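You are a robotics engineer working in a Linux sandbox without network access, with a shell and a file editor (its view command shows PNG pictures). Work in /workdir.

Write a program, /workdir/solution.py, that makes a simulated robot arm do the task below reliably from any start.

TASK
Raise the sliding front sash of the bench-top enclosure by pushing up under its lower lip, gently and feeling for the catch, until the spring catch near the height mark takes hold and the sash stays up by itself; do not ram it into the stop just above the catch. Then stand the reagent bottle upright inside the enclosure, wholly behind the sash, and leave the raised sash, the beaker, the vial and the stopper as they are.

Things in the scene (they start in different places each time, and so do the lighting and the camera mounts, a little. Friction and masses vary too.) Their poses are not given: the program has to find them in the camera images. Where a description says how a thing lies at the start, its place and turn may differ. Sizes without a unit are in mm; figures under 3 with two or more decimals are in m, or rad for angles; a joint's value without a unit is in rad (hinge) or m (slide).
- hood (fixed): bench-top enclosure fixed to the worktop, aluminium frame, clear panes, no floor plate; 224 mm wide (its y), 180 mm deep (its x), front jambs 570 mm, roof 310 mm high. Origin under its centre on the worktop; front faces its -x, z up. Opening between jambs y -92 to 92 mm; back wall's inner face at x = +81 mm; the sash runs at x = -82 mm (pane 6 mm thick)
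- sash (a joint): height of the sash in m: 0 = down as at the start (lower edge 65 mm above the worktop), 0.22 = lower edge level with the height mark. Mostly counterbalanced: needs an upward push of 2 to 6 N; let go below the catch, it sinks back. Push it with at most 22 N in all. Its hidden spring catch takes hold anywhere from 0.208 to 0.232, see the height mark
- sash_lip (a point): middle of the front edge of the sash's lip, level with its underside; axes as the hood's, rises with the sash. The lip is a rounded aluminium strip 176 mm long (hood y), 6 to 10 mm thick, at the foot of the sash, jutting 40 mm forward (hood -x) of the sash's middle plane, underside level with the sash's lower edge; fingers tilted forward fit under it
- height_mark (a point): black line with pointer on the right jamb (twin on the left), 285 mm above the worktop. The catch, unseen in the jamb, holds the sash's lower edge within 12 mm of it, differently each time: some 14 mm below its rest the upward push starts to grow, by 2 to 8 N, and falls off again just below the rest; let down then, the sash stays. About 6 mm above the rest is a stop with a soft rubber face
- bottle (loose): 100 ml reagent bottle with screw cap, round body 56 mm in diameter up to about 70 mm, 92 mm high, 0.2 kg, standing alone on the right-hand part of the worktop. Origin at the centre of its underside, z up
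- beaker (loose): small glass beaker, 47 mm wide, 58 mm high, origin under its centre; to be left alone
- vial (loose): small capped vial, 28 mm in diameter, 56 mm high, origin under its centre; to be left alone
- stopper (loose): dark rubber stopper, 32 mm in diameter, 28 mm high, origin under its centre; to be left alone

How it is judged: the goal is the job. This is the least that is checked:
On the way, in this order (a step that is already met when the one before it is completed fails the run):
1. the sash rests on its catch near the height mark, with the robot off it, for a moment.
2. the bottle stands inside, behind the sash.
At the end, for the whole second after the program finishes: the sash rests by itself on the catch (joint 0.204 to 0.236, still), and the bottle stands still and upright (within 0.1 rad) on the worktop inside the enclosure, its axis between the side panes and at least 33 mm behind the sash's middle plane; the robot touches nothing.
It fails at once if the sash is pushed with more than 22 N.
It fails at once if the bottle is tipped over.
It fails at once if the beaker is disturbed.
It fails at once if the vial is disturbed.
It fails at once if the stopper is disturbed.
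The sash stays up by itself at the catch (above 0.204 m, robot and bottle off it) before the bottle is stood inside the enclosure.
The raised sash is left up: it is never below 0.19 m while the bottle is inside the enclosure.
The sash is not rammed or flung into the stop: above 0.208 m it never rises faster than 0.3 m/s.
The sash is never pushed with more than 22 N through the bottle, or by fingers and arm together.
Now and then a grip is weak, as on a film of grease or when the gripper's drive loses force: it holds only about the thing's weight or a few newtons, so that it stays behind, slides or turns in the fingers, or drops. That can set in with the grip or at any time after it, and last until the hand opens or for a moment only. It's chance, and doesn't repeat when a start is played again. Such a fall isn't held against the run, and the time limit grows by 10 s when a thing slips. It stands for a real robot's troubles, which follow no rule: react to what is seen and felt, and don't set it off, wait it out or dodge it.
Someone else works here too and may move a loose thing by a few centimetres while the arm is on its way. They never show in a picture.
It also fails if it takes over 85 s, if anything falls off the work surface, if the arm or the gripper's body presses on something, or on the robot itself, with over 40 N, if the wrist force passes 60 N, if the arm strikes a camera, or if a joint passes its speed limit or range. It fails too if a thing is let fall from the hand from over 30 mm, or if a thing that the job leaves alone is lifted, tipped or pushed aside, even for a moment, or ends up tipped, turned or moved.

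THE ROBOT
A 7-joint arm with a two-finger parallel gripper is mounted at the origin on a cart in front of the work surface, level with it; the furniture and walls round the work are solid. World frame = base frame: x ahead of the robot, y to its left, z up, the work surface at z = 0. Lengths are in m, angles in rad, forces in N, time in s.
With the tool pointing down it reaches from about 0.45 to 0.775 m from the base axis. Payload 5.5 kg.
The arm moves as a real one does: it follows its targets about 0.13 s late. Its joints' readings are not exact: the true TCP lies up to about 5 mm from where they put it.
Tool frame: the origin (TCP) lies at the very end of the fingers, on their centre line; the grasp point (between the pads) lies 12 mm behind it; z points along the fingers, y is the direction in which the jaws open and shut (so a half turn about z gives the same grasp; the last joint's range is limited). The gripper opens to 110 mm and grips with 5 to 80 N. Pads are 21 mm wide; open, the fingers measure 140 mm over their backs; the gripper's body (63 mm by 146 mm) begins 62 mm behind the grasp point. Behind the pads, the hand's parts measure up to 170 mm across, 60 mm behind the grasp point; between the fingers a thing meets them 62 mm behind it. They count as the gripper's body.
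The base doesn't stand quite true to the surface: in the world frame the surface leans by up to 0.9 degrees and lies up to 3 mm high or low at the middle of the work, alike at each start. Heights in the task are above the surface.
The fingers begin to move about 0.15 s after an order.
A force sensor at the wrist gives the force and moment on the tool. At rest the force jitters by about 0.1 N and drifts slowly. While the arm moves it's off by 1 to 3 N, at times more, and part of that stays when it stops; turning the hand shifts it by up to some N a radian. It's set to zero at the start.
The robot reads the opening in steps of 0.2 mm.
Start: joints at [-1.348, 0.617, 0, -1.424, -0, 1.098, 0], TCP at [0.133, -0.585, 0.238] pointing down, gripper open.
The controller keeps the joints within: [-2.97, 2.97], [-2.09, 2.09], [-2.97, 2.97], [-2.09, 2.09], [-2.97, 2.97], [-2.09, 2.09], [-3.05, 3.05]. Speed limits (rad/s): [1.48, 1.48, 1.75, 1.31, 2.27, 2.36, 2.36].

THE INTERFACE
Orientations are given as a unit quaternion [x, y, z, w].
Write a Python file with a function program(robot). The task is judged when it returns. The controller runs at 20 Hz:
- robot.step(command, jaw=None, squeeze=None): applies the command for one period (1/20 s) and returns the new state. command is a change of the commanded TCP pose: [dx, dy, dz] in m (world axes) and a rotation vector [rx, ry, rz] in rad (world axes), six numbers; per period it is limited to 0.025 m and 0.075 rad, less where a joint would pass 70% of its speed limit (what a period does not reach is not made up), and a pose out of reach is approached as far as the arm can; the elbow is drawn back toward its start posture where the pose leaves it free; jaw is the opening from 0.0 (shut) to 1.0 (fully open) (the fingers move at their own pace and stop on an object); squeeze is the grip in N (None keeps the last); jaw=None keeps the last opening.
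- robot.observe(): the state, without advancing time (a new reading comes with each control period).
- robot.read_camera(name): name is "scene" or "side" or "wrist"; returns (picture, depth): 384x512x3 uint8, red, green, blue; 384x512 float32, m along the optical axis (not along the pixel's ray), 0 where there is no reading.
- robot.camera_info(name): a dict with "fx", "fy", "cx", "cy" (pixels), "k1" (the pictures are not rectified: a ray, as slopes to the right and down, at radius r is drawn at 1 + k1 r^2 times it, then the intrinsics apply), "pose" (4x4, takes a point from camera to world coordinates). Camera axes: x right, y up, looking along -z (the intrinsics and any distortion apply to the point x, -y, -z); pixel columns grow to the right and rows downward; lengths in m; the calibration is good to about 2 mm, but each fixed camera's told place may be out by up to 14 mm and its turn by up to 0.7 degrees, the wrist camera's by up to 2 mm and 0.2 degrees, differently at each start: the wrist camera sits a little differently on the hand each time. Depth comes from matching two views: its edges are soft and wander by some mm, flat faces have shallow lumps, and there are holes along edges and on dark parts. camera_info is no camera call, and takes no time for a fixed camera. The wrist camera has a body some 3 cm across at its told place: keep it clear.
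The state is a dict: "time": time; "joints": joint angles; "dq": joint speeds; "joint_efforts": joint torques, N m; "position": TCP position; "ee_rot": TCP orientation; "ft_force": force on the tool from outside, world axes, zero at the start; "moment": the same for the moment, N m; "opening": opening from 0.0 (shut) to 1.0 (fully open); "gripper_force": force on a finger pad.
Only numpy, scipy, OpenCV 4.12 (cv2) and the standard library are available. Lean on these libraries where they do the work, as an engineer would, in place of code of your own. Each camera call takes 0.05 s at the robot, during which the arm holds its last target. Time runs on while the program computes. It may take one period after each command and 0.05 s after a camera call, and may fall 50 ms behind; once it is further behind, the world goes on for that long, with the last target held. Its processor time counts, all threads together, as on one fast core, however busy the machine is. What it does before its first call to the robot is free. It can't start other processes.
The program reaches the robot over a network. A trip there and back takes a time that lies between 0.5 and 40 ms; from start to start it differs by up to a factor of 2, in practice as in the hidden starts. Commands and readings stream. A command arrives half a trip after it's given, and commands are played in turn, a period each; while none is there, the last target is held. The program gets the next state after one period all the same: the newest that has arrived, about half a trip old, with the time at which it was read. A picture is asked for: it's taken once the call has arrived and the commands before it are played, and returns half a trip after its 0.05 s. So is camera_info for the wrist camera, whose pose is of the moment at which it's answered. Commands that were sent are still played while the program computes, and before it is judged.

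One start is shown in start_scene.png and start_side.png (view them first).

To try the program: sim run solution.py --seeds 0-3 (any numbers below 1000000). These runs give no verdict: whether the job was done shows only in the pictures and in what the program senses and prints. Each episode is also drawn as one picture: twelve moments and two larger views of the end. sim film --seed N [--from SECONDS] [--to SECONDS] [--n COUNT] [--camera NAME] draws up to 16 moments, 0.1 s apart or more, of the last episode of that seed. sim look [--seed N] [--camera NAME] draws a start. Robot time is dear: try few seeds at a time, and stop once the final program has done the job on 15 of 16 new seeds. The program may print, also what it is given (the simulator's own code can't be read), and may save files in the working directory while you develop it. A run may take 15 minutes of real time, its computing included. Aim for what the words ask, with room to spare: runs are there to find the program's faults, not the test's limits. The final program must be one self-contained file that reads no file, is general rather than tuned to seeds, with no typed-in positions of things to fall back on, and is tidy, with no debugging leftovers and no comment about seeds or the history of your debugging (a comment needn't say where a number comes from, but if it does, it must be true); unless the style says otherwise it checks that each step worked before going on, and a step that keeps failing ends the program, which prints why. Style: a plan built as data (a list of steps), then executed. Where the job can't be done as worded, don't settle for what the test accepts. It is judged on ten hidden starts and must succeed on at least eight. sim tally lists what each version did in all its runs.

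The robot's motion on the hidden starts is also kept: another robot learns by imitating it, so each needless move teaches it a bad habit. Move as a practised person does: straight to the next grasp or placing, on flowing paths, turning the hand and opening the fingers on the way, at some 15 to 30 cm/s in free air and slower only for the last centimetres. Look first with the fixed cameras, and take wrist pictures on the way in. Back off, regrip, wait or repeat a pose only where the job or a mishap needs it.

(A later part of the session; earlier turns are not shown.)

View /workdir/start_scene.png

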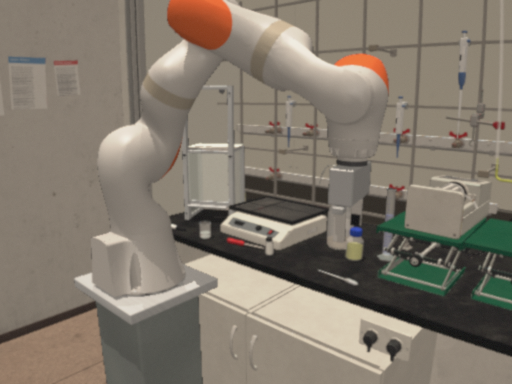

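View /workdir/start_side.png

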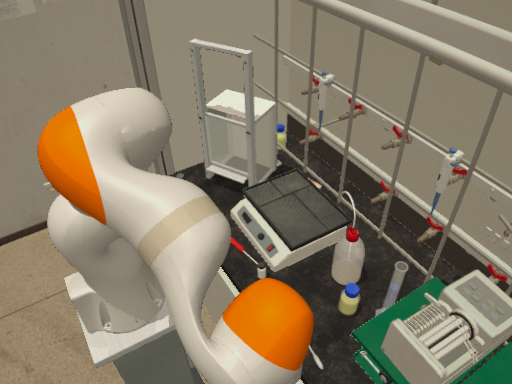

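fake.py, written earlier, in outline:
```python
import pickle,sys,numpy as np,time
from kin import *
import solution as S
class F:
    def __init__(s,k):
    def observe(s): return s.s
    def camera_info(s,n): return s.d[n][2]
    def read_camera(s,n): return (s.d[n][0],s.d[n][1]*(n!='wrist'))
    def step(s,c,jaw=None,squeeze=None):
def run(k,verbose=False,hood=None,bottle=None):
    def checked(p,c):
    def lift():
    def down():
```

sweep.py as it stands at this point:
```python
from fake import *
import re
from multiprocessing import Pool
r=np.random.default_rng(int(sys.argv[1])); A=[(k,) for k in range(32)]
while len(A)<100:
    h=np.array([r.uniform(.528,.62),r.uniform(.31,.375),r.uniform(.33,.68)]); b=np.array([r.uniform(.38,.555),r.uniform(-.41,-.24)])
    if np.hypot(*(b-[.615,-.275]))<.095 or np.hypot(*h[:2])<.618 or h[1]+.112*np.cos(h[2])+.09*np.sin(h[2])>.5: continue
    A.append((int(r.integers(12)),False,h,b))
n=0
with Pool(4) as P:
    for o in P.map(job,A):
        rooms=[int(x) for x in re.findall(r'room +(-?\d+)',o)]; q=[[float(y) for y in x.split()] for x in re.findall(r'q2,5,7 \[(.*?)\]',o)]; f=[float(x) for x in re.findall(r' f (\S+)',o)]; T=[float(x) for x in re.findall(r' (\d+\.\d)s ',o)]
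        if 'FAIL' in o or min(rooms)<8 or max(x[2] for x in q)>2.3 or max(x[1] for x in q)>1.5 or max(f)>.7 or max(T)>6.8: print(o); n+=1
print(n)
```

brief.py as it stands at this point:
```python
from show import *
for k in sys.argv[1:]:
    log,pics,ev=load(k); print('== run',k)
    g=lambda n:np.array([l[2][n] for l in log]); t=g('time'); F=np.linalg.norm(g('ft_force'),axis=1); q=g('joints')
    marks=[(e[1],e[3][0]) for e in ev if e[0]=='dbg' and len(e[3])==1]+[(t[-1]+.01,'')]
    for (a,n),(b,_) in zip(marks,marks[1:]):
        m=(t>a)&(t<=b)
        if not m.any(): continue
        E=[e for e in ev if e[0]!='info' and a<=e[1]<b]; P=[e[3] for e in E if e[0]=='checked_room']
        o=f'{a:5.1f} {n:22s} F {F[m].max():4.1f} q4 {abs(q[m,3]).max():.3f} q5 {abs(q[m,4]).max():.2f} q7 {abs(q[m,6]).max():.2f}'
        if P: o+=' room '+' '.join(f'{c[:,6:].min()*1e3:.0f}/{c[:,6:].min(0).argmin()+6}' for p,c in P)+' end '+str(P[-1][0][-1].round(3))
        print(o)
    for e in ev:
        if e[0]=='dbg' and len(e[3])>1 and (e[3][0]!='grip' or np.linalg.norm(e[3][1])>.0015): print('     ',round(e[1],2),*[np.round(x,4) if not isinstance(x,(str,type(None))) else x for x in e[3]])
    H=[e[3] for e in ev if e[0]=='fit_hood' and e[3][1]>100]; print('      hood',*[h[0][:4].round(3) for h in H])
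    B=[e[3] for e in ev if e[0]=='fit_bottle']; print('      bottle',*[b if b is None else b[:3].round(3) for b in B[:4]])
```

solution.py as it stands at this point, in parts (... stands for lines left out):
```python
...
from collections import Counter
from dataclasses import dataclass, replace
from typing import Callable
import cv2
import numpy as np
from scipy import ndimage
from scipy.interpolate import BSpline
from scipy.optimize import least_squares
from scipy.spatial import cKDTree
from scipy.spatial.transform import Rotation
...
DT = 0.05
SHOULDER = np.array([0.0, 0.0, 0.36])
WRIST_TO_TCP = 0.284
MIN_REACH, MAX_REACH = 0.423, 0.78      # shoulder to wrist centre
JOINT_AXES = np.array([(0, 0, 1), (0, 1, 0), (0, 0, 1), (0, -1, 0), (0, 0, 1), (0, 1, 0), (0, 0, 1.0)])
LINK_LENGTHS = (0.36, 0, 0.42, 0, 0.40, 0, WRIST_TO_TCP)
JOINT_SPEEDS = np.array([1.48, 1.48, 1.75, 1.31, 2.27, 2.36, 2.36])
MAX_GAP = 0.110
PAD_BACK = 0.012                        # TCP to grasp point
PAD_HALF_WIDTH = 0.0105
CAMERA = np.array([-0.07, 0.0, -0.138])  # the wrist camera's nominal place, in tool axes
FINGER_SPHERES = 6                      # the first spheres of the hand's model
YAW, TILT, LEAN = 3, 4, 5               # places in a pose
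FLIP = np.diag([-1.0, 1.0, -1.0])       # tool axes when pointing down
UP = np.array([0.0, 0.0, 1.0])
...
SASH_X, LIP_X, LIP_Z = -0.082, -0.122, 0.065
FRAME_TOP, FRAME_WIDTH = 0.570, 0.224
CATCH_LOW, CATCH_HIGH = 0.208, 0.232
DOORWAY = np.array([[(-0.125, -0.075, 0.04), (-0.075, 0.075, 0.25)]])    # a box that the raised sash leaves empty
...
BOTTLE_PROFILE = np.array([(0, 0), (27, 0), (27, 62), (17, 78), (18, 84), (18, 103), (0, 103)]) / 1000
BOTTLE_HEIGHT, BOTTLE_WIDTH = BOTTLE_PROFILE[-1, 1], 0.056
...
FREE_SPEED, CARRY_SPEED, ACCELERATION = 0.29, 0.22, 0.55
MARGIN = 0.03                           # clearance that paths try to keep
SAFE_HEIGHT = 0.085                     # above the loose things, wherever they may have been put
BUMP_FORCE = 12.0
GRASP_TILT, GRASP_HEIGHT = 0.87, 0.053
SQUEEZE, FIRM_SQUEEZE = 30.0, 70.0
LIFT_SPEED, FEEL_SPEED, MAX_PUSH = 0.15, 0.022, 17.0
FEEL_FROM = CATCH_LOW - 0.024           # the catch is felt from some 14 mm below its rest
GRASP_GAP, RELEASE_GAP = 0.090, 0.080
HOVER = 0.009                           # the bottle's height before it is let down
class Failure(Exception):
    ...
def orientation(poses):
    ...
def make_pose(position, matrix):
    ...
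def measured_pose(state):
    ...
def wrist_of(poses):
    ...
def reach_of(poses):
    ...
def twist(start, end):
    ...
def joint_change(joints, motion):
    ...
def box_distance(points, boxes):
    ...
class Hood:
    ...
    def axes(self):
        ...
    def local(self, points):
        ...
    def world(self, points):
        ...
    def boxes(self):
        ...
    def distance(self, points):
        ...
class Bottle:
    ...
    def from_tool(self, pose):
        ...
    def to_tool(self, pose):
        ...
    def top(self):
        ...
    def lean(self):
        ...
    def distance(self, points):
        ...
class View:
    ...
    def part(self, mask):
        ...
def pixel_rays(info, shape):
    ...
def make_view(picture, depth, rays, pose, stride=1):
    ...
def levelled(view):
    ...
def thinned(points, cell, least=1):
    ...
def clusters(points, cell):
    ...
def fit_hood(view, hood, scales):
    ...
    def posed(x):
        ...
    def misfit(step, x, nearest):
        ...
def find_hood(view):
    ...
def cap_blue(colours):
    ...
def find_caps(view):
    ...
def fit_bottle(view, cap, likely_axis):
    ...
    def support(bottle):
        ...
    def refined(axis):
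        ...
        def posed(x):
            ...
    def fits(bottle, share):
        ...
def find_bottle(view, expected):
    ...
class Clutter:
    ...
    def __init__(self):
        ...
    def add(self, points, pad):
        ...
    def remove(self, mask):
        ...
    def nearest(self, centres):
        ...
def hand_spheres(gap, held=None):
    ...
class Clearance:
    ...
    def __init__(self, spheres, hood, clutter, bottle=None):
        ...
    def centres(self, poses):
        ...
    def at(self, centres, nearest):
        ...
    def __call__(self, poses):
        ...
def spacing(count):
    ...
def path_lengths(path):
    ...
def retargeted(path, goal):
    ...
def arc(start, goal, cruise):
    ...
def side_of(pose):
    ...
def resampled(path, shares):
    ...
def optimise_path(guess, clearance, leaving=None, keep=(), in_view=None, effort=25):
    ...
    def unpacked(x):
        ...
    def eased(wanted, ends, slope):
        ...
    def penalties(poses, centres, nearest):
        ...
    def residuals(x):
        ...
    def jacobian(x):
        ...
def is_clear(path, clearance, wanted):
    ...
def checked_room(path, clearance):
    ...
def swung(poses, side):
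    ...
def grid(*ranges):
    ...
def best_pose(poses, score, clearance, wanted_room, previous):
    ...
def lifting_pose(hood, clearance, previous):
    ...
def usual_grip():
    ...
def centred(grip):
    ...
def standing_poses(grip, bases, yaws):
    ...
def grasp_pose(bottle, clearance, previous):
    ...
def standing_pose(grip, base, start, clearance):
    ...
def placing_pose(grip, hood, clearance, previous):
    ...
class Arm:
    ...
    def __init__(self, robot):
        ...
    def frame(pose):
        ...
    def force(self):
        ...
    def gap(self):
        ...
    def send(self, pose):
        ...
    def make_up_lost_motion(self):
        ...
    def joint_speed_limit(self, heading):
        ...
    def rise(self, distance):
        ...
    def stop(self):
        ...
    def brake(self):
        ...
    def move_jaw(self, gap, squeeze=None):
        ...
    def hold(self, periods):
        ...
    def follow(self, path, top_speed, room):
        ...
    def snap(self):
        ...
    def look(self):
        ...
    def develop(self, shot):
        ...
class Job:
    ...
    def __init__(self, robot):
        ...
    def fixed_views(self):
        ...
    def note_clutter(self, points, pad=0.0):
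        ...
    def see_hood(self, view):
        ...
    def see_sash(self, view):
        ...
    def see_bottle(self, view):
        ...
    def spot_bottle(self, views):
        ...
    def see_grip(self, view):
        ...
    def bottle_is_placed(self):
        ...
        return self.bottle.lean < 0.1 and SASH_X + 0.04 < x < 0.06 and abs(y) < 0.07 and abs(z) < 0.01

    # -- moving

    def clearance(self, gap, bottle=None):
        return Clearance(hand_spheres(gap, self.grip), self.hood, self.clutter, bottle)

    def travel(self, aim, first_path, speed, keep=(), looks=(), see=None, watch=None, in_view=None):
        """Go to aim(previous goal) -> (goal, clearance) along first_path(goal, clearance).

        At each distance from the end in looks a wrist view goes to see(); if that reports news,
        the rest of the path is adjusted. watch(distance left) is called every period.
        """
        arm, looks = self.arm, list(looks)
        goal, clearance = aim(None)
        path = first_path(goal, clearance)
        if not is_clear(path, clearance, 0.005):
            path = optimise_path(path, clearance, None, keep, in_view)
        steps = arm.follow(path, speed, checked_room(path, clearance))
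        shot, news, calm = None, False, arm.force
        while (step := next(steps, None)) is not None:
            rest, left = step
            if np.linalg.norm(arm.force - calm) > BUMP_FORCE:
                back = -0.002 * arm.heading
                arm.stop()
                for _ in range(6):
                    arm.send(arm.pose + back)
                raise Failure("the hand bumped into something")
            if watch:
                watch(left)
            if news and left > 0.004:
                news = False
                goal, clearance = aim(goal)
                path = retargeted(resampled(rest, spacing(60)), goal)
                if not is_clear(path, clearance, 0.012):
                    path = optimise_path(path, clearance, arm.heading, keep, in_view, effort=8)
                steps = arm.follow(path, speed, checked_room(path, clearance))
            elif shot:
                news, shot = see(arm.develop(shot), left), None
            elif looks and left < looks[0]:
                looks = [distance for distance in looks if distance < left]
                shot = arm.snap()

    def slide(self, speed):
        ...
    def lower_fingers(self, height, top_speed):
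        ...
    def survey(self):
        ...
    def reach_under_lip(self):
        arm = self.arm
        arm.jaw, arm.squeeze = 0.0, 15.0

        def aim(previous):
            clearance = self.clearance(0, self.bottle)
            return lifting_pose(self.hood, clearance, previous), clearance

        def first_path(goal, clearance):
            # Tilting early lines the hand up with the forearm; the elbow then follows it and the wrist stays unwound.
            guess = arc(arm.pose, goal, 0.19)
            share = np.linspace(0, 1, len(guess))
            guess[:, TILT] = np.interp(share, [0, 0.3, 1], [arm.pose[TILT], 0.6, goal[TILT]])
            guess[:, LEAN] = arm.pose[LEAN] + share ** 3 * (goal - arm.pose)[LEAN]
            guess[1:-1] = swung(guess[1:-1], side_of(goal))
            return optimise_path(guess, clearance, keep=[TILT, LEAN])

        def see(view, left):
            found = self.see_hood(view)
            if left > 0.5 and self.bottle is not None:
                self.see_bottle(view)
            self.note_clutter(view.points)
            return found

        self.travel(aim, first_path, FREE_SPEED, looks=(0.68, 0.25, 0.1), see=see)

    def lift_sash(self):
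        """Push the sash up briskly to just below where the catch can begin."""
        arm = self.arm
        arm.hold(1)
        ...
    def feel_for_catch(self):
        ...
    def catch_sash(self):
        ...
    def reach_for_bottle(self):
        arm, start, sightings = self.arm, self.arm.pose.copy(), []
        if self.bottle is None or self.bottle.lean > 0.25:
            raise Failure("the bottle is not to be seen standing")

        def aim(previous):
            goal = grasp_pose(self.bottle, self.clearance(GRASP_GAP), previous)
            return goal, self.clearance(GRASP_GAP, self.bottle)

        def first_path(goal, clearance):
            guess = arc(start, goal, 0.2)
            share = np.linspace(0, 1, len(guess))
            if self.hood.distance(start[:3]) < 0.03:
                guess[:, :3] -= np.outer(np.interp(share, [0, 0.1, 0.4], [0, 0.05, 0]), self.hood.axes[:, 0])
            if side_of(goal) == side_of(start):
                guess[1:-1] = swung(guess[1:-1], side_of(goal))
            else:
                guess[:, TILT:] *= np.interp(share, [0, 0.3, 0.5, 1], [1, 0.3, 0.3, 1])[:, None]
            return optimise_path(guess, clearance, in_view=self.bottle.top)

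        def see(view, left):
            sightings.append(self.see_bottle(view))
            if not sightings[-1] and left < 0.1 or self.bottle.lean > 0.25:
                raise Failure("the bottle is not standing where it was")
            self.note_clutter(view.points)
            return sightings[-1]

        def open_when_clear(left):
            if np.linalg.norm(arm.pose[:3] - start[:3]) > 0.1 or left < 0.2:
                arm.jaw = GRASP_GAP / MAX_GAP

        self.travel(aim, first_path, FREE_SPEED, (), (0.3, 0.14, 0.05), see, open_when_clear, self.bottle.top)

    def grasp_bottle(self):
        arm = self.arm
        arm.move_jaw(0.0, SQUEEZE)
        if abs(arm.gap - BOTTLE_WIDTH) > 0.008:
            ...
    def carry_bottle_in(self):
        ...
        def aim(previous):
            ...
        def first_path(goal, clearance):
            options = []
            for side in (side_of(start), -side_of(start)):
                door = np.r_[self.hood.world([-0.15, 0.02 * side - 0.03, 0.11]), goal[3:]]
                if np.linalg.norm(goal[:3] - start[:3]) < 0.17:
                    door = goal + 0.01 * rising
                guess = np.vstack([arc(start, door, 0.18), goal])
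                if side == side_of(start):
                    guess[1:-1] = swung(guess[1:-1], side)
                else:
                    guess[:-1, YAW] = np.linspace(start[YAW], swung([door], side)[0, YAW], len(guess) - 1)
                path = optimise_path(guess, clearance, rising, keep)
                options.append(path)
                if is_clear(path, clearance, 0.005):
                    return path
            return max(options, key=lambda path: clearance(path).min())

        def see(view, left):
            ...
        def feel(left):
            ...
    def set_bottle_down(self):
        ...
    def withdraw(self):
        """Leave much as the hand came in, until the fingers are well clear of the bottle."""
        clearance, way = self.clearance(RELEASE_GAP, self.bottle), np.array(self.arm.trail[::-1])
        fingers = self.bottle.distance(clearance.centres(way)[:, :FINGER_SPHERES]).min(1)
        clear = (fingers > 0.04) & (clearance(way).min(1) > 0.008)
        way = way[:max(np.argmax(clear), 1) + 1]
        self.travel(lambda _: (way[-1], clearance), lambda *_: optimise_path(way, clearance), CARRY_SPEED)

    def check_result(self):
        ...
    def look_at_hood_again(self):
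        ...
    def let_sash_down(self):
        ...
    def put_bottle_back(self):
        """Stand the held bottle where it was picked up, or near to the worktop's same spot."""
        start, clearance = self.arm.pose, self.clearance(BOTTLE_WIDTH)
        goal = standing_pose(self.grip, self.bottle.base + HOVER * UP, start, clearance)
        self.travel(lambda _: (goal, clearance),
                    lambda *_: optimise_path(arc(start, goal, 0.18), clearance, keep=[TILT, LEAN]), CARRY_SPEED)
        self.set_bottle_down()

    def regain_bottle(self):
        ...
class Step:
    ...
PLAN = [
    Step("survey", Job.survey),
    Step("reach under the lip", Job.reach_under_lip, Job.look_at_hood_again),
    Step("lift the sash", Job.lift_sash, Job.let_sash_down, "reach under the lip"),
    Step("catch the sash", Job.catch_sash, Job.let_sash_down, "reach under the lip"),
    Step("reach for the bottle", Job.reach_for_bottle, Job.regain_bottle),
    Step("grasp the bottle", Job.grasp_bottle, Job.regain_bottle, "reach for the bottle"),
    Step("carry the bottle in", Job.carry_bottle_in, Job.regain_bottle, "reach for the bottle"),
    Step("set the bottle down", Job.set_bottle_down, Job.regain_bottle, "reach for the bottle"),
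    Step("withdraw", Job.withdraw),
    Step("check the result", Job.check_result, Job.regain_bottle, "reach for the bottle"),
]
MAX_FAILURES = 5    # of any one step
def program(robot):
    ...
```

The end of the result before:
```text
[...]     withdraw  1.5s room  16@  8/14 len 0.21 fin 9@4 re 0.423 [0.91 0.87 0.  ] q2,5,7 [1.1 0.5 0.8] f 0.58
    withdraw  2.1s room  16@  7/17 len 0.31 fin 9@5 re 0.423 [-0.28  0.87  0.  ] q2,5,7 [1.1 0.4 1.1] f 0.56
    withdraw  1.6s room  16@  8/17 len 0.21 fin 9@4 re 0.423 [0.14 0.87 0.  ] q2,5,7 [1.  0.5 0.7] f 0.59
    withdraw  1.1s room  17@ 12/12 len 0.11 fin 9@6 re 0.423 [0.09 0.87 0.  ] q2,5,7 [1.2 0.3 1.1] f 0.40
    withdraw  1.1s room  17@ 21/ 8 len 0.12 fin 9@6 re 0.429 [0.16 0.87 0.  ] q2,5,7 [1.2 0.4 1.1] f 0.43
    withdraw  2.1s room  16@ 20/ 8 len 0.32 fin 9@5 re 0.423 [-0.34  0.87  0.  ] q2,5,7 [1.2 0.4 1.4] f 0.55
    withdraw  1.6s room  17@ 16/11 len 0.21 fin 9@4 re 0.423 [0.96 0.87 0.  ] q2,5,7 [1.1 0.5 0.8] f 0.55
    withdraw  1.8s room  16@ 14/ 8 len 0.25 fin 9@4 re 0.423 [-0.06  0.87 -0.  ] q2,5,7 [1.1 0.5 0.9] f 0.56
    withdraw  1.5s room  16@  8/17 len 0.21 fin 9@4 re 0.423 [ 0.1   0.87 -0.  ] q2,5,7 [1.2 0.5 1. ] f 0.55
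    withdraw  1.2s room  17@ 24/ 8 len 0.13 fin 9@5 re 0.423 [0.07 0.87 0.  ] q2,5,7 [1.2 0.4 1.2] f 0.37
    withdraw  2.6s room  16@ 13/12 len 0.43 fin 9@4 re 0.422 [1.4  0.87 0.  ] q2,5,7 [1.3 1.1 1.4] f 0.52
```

```bash
cd /workdir; sed -i 's/(fingers > 0.04)/(fingers > 0.032)/' job.py; cat base.py job.py > solution.py; OMP_NUM_THREADS=1 python3 -c "
from fake import *
print(run(28,True))" | tail -26
```

```text
 [ 0.497  0.229  0.082 -0.242  0.709  0.     0.032  3.   ]
 [ 0.491  0.269  0.056 -0.056  0.715  0.     0.024  3.   ]
 [ 0.499  0.305  0.04   0.179  0.719  0.     0.014  3.   ]]
[[ 0.512  0.331  0.239  0.355  0.724  0.     0.007  4.   ]
 [ 0.513  0.304  0.232  0.331  0.691  0.003  0.016  4.   ]
 [ 0.519  0.271  0.222  0.303  0.65   0.006  0.025  5.   ]
 [ 0.528  0.233  0.215  0.272  0.614  0.005  0.03   5.   ]
 [ 0.54   0.19   0.21   0.234  0.596 -0.     0.027  3.   ]
 [ 0.558  0.145  0.207  0.176  0.605 -0.002  0.032  3.   ]
 [ 0.583  0.096  0.203  0.084  0.647  0.008  0.068 11.   ]
 [ 0.606  0.044  0.201 -0.028  0.701  0.028  0.095  3.   ]
 [ 0.615 -0.013  0.204 -0.137  0.738  0.051  0.101  3.   ]
 [ 0.61  -0.071  0.212 -0.243  0.745  0.087  0.11   3.   ]
 [ 0.606 -0.13   0.214 -0.371  0.731  0.16   0.101  0.   ]
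 [ 0.612 -0.184  0.205 -0.527  0.71   0.276  0.061  0.   ]
 [ 0.621 -0.231  0.186 -0.65   0.696  0.376  0.029  0.   ]
 [ 0.619 -0.268  0.162 -0.678  0.705  0.4    0.018  0.   ]
 [ 0.603 -0.297  0.14  -0.624  0.731  0.35   0.024  0.   ]
 [ 0.574 -0.324  0.125 -0.548  0.761  0.265 -0.005  4.   ]
 [ 0.54  -0.351  0.118 -0.496  0.784  0.176  0.003  3.   ]
 [ 0.518 -0.372  0.107 -0.488  0.806  0.101  0.033  3.   ]
 [ 0.519 -0.384  0.087 -0.528  0.83   0.05   0.025  3.   ]
 [ 0.536 -0.391  0.063 -0.602  0.854  0.017  0.011  3.   ]]
28 H[0.618 0.37  0.355] B[ 0.546 -0.391]
    reach_und 5.5s room  32@ 91/11 len 1.26 fin 3@119 re 0.423 [0.35 0.72 0.  ] q2,5,7 [1.  0.3 0.9] f 0.57
    FAIL reach_for_bottle there is no clear path in reach ['room  19@119/11 len 0.98 fin -8@94 re 0.423']
```

```bash
cd /workdir; python3 - <<'E'
s=open('job.py').read()
s=s.replace("def travel(self, aim, first_path, speed","def travel(self, aim, routes, speed").replace("along first_path(goal, clearance).\n","by the first clear path of routes(goal, clearance).\n")
s=s.replace('''        path = first_path(goal, clearance)
        if not is_clear(path, clearance, 0.005):
            path = optimise_path(path, clearance, None, keep, in_view)
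''','''        tried = []
        for path in routes(goal, clearance):
            tried.append(path)
            if is_clear(path, clearance, 0.007):
                break
        else:
            path = optimise_path(max(tried, key=lambda path: clearance(path)[5:-5].min()), clearance, None, keep, in_view)
''')
s=s.replace("def first_path(","def routes(").replace("self.travel(aim, first_path","self.travel(aim, routes")
s=s.replace("            return optimise_path(guess, clearance, keep=[TILT, LEAN])\n","            yield optimise_path(guess, clearance, keep=[TILT, LEAN])\n")
a=s.index("            if side_of(goal) == side_of(start):"); b=s.index("        def see(view, left):\n            sightings")
s=s[:a]+'''            if side_of(goal) == side_of(start):
                yield optimise_path([start, *swung(guess[1:-1], side_of(goal)), goal], clearance, in_view=self.bottle.top)
            # Held more upright, the hand can pass closer to the base.
            guess[:, TILT:] *= np.interp(share, [0, 0.3, 0.65, 1], [1, 0.3, 0.3, 1])[:, None]
            yield optimise_path(guess, clearance, in_view=self.bottle.top)
            yield optimise_path(guess, clearance, keep=[TILT], in_view=self.bottle.top)

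'''+s[b:]
s=s.replace("            options = []\n","").replace('''                path = optimise_path(guess, clearance, rising, keep)
                options.append(path)
                if is_clear(path, clearance, 0.005):
                    return path
            return max(options, key=lambda path: clearance(path).min())
''','''                yield optimise_path(guess, clearance, rising, keep)
''')
s=s.replace("lambda *_: optimise_path(way, clearance), CARRY","lambda *_: [optimise_path(way, clearance)], CARRY").replace("lambda *_: optimise_path(arc(start, goal, 0.18), clearance, keep=[TILT, LEAN]), CARRY","lambda *_: [optimise_path(arc(start, goal, 0.18), clearance, keep=[TILT, LEAN])], CARRY")
s=s.replace('''        arm, start, sightings = self.arm, self.arm.pose.copy(), []
''','''        arm, start = self.arm, self.arm.pose.copy()
''').replace('''            sightings.append(self.see_bottle(view))
            if not sightings[-1] and left < 0.1 or self.bottle.lean > 0.25:''','''            seen = self.see_bottle(view)
            if (not seen and left < 0.07) or self.bottle.lean > 0.25:''').replace("            return sightings[-1]","            return True")
open('job.py','w').write(s)
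E
cat base.py job.py > solution.py; OMP_NUM_THREADS=1 python3 sweep.py 1 | cut -c1-130 | grep -A4 -B3 -E "FAIL|room +-?[0-7]@|^[0-9]+$"; sim run dev.py --seeds 1-4; python3 brief.py 8 9 10 11
```

```text
    withdraw  2.1s room  16@ 13/11 len 0.33 fin 9@4 re 0.423 [1.22 0.87 0.  ] q2,5,7 [1.1 0.8 1.1] f 0.55
6 H[0.567 0.317 0.552] B[ 0.447 -0.287]
    reach_und 5.5s room  21@119/ 7 len 1.19 fin 4@119 re 0.423 [0.55 0.75 0.63] q2,5,7 [1.4 0.3 1.4] f 0.61
    reach_for 3.7s room   5@  0/22 len 0.81 fin -11@0 re 0.423 [-1.82  0.87  0.  ] q2,5,7 [1.3 0.3 1.7] f 0.59
    carry_bot 4.8s room  13@112/ 8 len 0.91 fin 15@101 re 0.422 [0.55 0.87 0.  ] q2,5,7 [1.4 0.5 1.9] f 0.42
    withdraw  2.2s room  16@ 14/ 8 len 0.34 fin 8@5 re 0.423 [-0.31  0.87  0.  ] q2,5,7 [1.2 0.5 1.4] f 0.51
6 H[0.541 0.357 0.427] B[ 0.403 -0.402]
    reach_und 5.8s room  23@119/26 len 1.26 fin 3@119 re 0.422 [0.43 0.67 0.28] q2,5,7 [1.1 0.6 1.8] f 0.60
    reach_for 3.8s room  20@ 19/11 len 0.90 fin 2@0 re 0.423 [-1.68  0.87  0.  ] q2,5,7 [1.3 0.5 1.5] f 0.51
    carry_bot 5.4s room   7@  1/27 len 1.05 fin 21@105 re 0.422 [0.43 0.87 0.  ] q2,5,7 [1.3 0.4 1.8] f 0.37
    withdraw  1.7s room  16@ 11/12 len 0.22 fin 9@6 re 0.422 [-0.14  0.87  0.  ] q2,5,7 [1.2 0.3 1.3] f 0.49
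6 H[0.557 0.311 0.619] B[ 0.391 -0.394]
    reach_und 5.4s room  14@119/26 len 1.18 fin 3@119 re 0.423 [0.62 0.64 0.7 ] q2,5,7 [1.3 0.3 1.3] f 0.61
    reach_for 3.7s room   9@  4/11 len 0.85 fin -10@0 re 0.423 [-1.69  0.87  0.  ] q2,5,7 [1.3 0.4 1.5] f 0.50
    carry_bot 5.6s room   7@  1/27 len 1.06 fin 13@103 re 0.422 [0.62 0.87 0.  ] q2,5,7 [1.4 0.5 1.9] f 0.40
    withdraw  2.9s room  16@ 10/ 9 len 0.44 fin 9@3 re 0.422 [-0.31  0.87  0.  ] q2,5,7 [1.3 1.2 1.3] f 0.69
3 H[0.578 0.324 0.603] B[ 0.429 -0.255]
    reach_und 4.7s room  14@119/14 len 1.12 fin 5@119 re 0.423 [ 0.6   0.53 -0.14] q2,5,7 [0.9 0.2 0.8] f 0.59
    FAIL reach_for_bottle there is no clear path in reach ['room  -2@115/17 len 0.73 fin 5@0 re 0.423']
6 H[0.567 0.318 0.668] B[ 0.501 -0.268]
    reach_und 4.8s room  10@119/14 len 1.11 fin 5@119 re 0.422 [ 0.67  0.5  -0.21] q2,5,7 [0.9 0.2 0.9] f 0.50
    reach_for 3.1s room   6@  0/ 8 len 0.66 fin 5@0 re 0.423 [0.41 0.87 0.  ] q2,5,7 [1.3 0.2 1.6] f 0.55
    carry_bot 4.5s room  14@113/11 len 0.86 fin 22@102 re 0.423 [0.67 0.87 0.  ] q2,5,7 [1.3 0.3 1.6] f 0.41
    withdraw  2.0s room  16@ 17/11 len 0.26 fin 9@5 re 0.423 [1.21 0.87 0.  ] q2,5,7 [1.2 0.3 1.2] f 0.56
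6 H[0.543 0.328 0.477] B[ 0.463 -0.274]
    reach_und 5.6s room  20@119/26 len 1.24 fin 3@119 re 0.423 [0.48 0.7  0.49] q2,5,7 [1.2 0.5 1.7] f 0.61
    reach_for 4.5s room  20@  0/26 len 0.89 fin -5@0 re 0.423 [0.42 0.87 0.  ] q2,5,7 [1.1 1.  2.5] f 0.61
    carry_bot 5.5s room  12@113/11 len 1.02 fin 13@104 re 0.422 [0.48 0.87 0.  ] q2,5,7 [1.5 0.9 2.5] f 0.48
    withdraw  2.4s room  16@ 33/11 len 0.40 fin 9@3 re 0.422 [1.41 0.87 0.  ] q2,5,7 [1.3 0.8 1.5] f 0.49
9
seed 1: ran (23.0 s, 0.73 s of it while the program computed)
  peaks (forces smoothed over 0.04 s; joint_speed as a share of its limit): {'wrist_N': 13.86, 'joint_speed': 0.54}
  printed:
    Done: the sash is on its catch and the bottle stands inside.
    saved 9
seed 2: ran (24.87 s, 0.88 s of it while the program computed)
  peaks (forces smoothed over 0.04 s; joint_speed as a share of its limit): {'wrist_N': 15.47, 'joint_speed': 0.56}; upsets: ['bottle was moved 19 mm at 2.3 s']
  printed:
    Done: the sash is on its catch and the bottle stands inside.
    saved 10
seed 3: ran (35.09 s, 1.03 s of it while the program computed)
  peaks (forces smoothed over 0.04 s; joint_speed as a share of its limit): {'wrist_N': 15.13, 'joint_speed': 0.57}; upsets: ['bottle was moved 25 mm at 1.7 s']
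  printed:
    catch the sash: the sash did not stay up
    Done: the sash is on its catch and the bottle stands inside.
    saved 11
seed 4: ran (23.33 s, 0.78 s of it while the program computed)
  peaks (forces smoothed over 0.04 s; joint_speed as a share of its limit): {'wrist_N': 17.54, 'joint_speed': 0.56}
  printed:
    Done: the sash is on its catch and the bottle stands inside.
    saved 8
seed 1 drawn, picture: /workdir/pics/film_46_1.png
seed 2 drawn, picture: /workdir/pics/film_46_2.png
seed 3 drawn, picture: /workdir/pics/film_46_3.png
seed 4 drawn, picture: /workdir/pics/film_46_4.png
4 run
== run 8
  0.0 reach under the lip    F  5.0 q4 2.059 q5 0.34 q7 1.18 room 25/11 29/6 29/7 end [0.496 0.326 0.032 0.384 0.64  0.   ]
  6.2 lift the sash          F  9.5 q4 2.044 q5 0.41 q7 0.86
  8.0 catch the sash         F 12.9 q4 2.020 q5 0.40 q7 0.67
 10.6 reach for the bottle   F  4.4 q4 2.058 q5 0.35 q7 1.59 room 15/23 15/23 13/19 13/19 end [ 0.459 -0.319  0.041 -1.543  0.87   0.   ]
 14.3 grasp the bottle       F  2.6 q4 1.882 q5 0.04 q7 1.63
 14.6 carry the bottle in    F  5.8 q4 2.059 q5 0.46 q7 1.64 room 13/19 15/8 15/8 end [0.606 0.342 0.059 0.384 0.87  0.   ]
 19.5 set the bottle down    F 18.9 q4 1.847 q5 0.45 q7 1.28
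 20.7 withdraw               F  2.5 q4 2.022 q5 0.23 q7 0.82 room 17/8 end [0.554 0.303 0.082 0.157 0.87  0.   ]
 21.8 check the result       F  0.7 q4 2.000 q5 0.12 q7 0.71
      8.03 touch 0.0106
      10.23 catch 0.2134 0.225 7.7213 4.6427
      10.58 sash 0.2275 0.0122
      15.12 grip [-0.0008  0.0002 -0.0013] [ 0.0137 -0.0015 -0.016 ]
      16.8 grip [-0.0007  0.0001 -0.0014] [ 0.0147 -0.0049 -0.0171]
      20.38 down -0.0097 [-3.1578 -2.5968 11.6267]
      21.87 final [-0.0186 -0.0001  0.0006]
      hood [0.603 0.341 0.    0.387] [0.61  0.344 0.001 0.372] [0.61  0.346 0.002 0.384] [0.611 0.344 0.003 0.376] [0.612 0.345 0.004 0.384]
      bottle [ 0.461 -0.31  -0.003] [ 0.458 -0.313 -0.005] [ 0.46  -0.313 -0.005] [ 0.46  -0.309  0.017]
== run 9
  0.0 reach under the lip    F  5.3 q4 2.061 q5 0.33 q7 0.84 room 20/14 28/7 28/6 end [0.507 0.297 0.032 0.677 0.612 0.   ]
  5.6 lift the sash          F  9.4 q4 2.049 q5 0.14 q7 0.49
  7.5 catch the sash         F 13.9 q4 2.021 q5 0.14 q7 0.33
 10.2 reach for the bottle   F  5.1 q4 2.058 q5 0.29 q7 1.55 room 15/25 20/21 20/21 20/21 end [ 0.52  -0.307  0.041  0.354  0.87   0.   ]
 14.2 grasp the bottle       F  3.6 q4 1.788 q5 0.02 q7 1.58
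 14.6 carry the bottle in    F  5.7 q4 2.060 q5 0.31 q7 1.60 room 15/11 16/11 15/11 14/11 end [0.592 0.365 0.058 0.674 0.87  0.   ]
 19.3 set the bottle down    F 13.9 q4 1.852 q5 0.31 q7 0.95
 20.4 withdraw               F  3.2 q4 2.020 q5 0.23 q7 0.59 room 17/11 end [0.536 0.337 0.079 0.859 0.87  0.   ]
 21.5 check the result       F  2.0 q4 2.006 q5 0.24 q7 0.45
      7.46 touch 0.0132
      9.81 catch 0.2144 0.2266 8.2737 5.1015
      10.16 sash 0.228 0.0111
      15.06 grip [-0.0006  0.0034 -0.0007] [-0.0035  0.0331  0.005 ]
      16.7 grip [-0.0006  0.003  -0.0007] [-0.0026  0.0274  0.0036]
      18.12 grip [-0.0004  0.0032 -0.0009] [ 0.0008  0.0314 -0.0001]
      18.83 grip [-0.0007  0.0031 -0.0008] [-0.0039  0.0279  0.0052]
      20.08 down -0.0087 [-3.9468 -1.4782  4.7856]
      21.52 final [-0.0189  0.0027  0.0012]
      hood [0.601 0.357 0.    0.664] [0.593 0.369 0.002 0.682] [0.596 0.368 0.003 0.677] [0.596 0.368 0.001 0.664] [0.595 0.369 0.002 0.681] [0.597 0.369 0.004 0.674]
      bottle [ 0.514 -0.309 -0.002] [ 0.512 -0.313 -0.003] [ 0.512 -0.313 -0.005] [ 0.511 -0.308  0.017]
== run 10
  0.0 reach under the lip    F  3.6 q4 2.060 q5 0.37 q7 1.04 room 27/11 20/26 20/26 end [0.502 0.282 0.027 0.383 0.556 0.   ]
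  6.5 lift the sash          F 10.6 q4 2.047 q5 0.43 q7 0.70
  8.4 catch the sash         F 13.2 q4 2.015 q5 0.39 q7 0.53
 10.4 reach for the bottle   F  3.5 q4 2.058 q5 0.32 q7 1.56 room 20/21 20/21 20/21 20/21 end [ 0.487 -0.283  0.04   0.361  0.87   0.   ]
 14.6 grasp the bottle       F  2.5 q4 1.899 q5 0.04 q7 1.58
 14.9 carry the bottle in    F  5.5 q4 2.062 q5 0.50 q7 1.58 room 14/11 14/11 14/11 15/11 end [0.604 0.319 0.057 0.371 0.87  0.   ]
 20.4 set the bottle down    F 17.3 q4 1.885 q5 0.51 q7 0.74
 21.4 withdraw               F  3.4 q4 2.058 q5 0.46 q7 0.34 room 17/11 end [0.518 0.322 0.083 0.9   0.87  0.   ]
 23.4 check the result       F  0.8 q4 2.058 q5 0.47 q7 0.20
      8.44 touch 0.0156
      10.04 catch 0.1981 0.2123 7.7844 4.2821
      10.39 sash 0.2138 0.0112
      19.84 grip [ 0.     -0.0012 -0.0009] [ 0.0164 -0.0342 -0.0181]
      21.14 down -0.0087 [-4.4253 -1.3313  9.7635]
      23.45 final [-0.0172 -0.0023  0.0005]
      hood [0.616 0.331 0.    0.376] [0.609 0.322 0.    0.366] [0.607 0.324 0.001 0.383] [ 0.607  0.322 -0.     0.373] [0.611 0.322 0.001 0.38 ] [0.611 0.322 0.003 0.371]
      bottle [ 0.483 -0.279 -0.003] [ 0.48  -0.283 -0.004] [ 0.479 -0.283 -0.005] [ 0.48  -0.282  0.015]
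== run 11
  0.0 reach under the lip    F  4.2 q4 2.059 q5 0.50 q7 1.59 room 21/7 21/7 18/26 end [0.443 0.312 0.033 0.558 0.696 0.56 ]
  6.1 lift the sash          F 11.5 q4 2.051 q5 0.62 q7 1.52
  8.0 catch the sash         F 14.7 q4 2.047 q5 0.73 q7 1.30
 13.0 catch the sash*        F  4.7 q4 2.058 q5 0.73 q7 1.57
 15.2 reach under the lip    F  2.8 q4 2.043 q5 0.60 q7 1.58 room 18/26 18/26 end [0.443 0.31  0.036 0.555 0.696 0.56 ]
 16.4 lift the sash          F 12.4 q4 2.053 q5 0.62 q7 1.54
 18.2 catch the sash         F 14.1 q4 2.046 q5 0.68 q7 1.22
 20.4 reach for the bottle   F  4.3 q4 2.059 q5 0.68 q7 1.71 room 19/11 19/11 18/17 20/11 end [ 0.508 -0.337  0.042 -1.276  0.87   0.   ]
 24.0 grasp the bottle       F  1.5 q4 1.889 q5 0.29 q7 1.71
 24.4 carry the bottle in    F  5.5 q4 2.060 q5 0.49 q7 1.88 room 13/8 13/8 14/8 end [0.562 0.324 0.06  0.559 0.87  0.   ]
 29.8 set the bottle down    F 16.8 q4 1.990 q5 0.49 q7 1.18
 31.1 withdraw               F  2.7 q4 2.058 q5 0.44 q7 1.28 room 16/8 end [ 0.503  0.236  0.084 -0.255  0.87   0.   ]
 33.7 check the result       F  1.0 q4 2.058 q5 0.10 q7 1.28
      7.97 touch 0.0131
      9.72 catch 0.2037 0.2143 7.5607 5.1141
      10.07 sash 0.207 0.0026
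      12.24 catch 0.2049 0.2152 7.7449 5.2767
      12.59 sash 0.207 0.0016
      12.96 FAIL the sash did not stay up
      18.23 touch 0.0106
      20.03 catch 0.2037 0.2148 7.4732 5.5439
      20.38 sash 0.2157 0.0106
      24.86 grip [-0.0003 -0.0003 -0.0017] [ 0.0191 -0.0151 -0.0218]
      27.04 grip [-0.0006  0.0002 -0.0016] [ 0.0152 -0.0036 -0.0176]
      28.45 grip [-0.0005 -0.0001 -0.0017] [ 0.0174 -0.0088 -0.02  ]
      29.22 grip [-0.0005 -0.     -0.0016] [ 0.0167 -0.0113 -0.0192]
      30.82 down -0.0109 [-2.4301 -2.1217 11.8076]
      33.72 final [-0.0187  0.0013 -0.0008]
      hood [0.577 0.322 0.004 0.533] [0.569 0.327 0.001 0.52 ] [0.565 0.33  0.001 0.558] [0.566 0.327 0.004 0.554] [0.566 0.327 0.004 0.555] [0.568 0.327 0.005 0.551] [0.567 0.328 0.006 0.559]
      bottle [ 0.507 -0.331 -0.002] [ 0.506 -0.333 -0.005] [ 0.507 -0.332 -0.004] [ 0.507 -0.332 -0.004]
```

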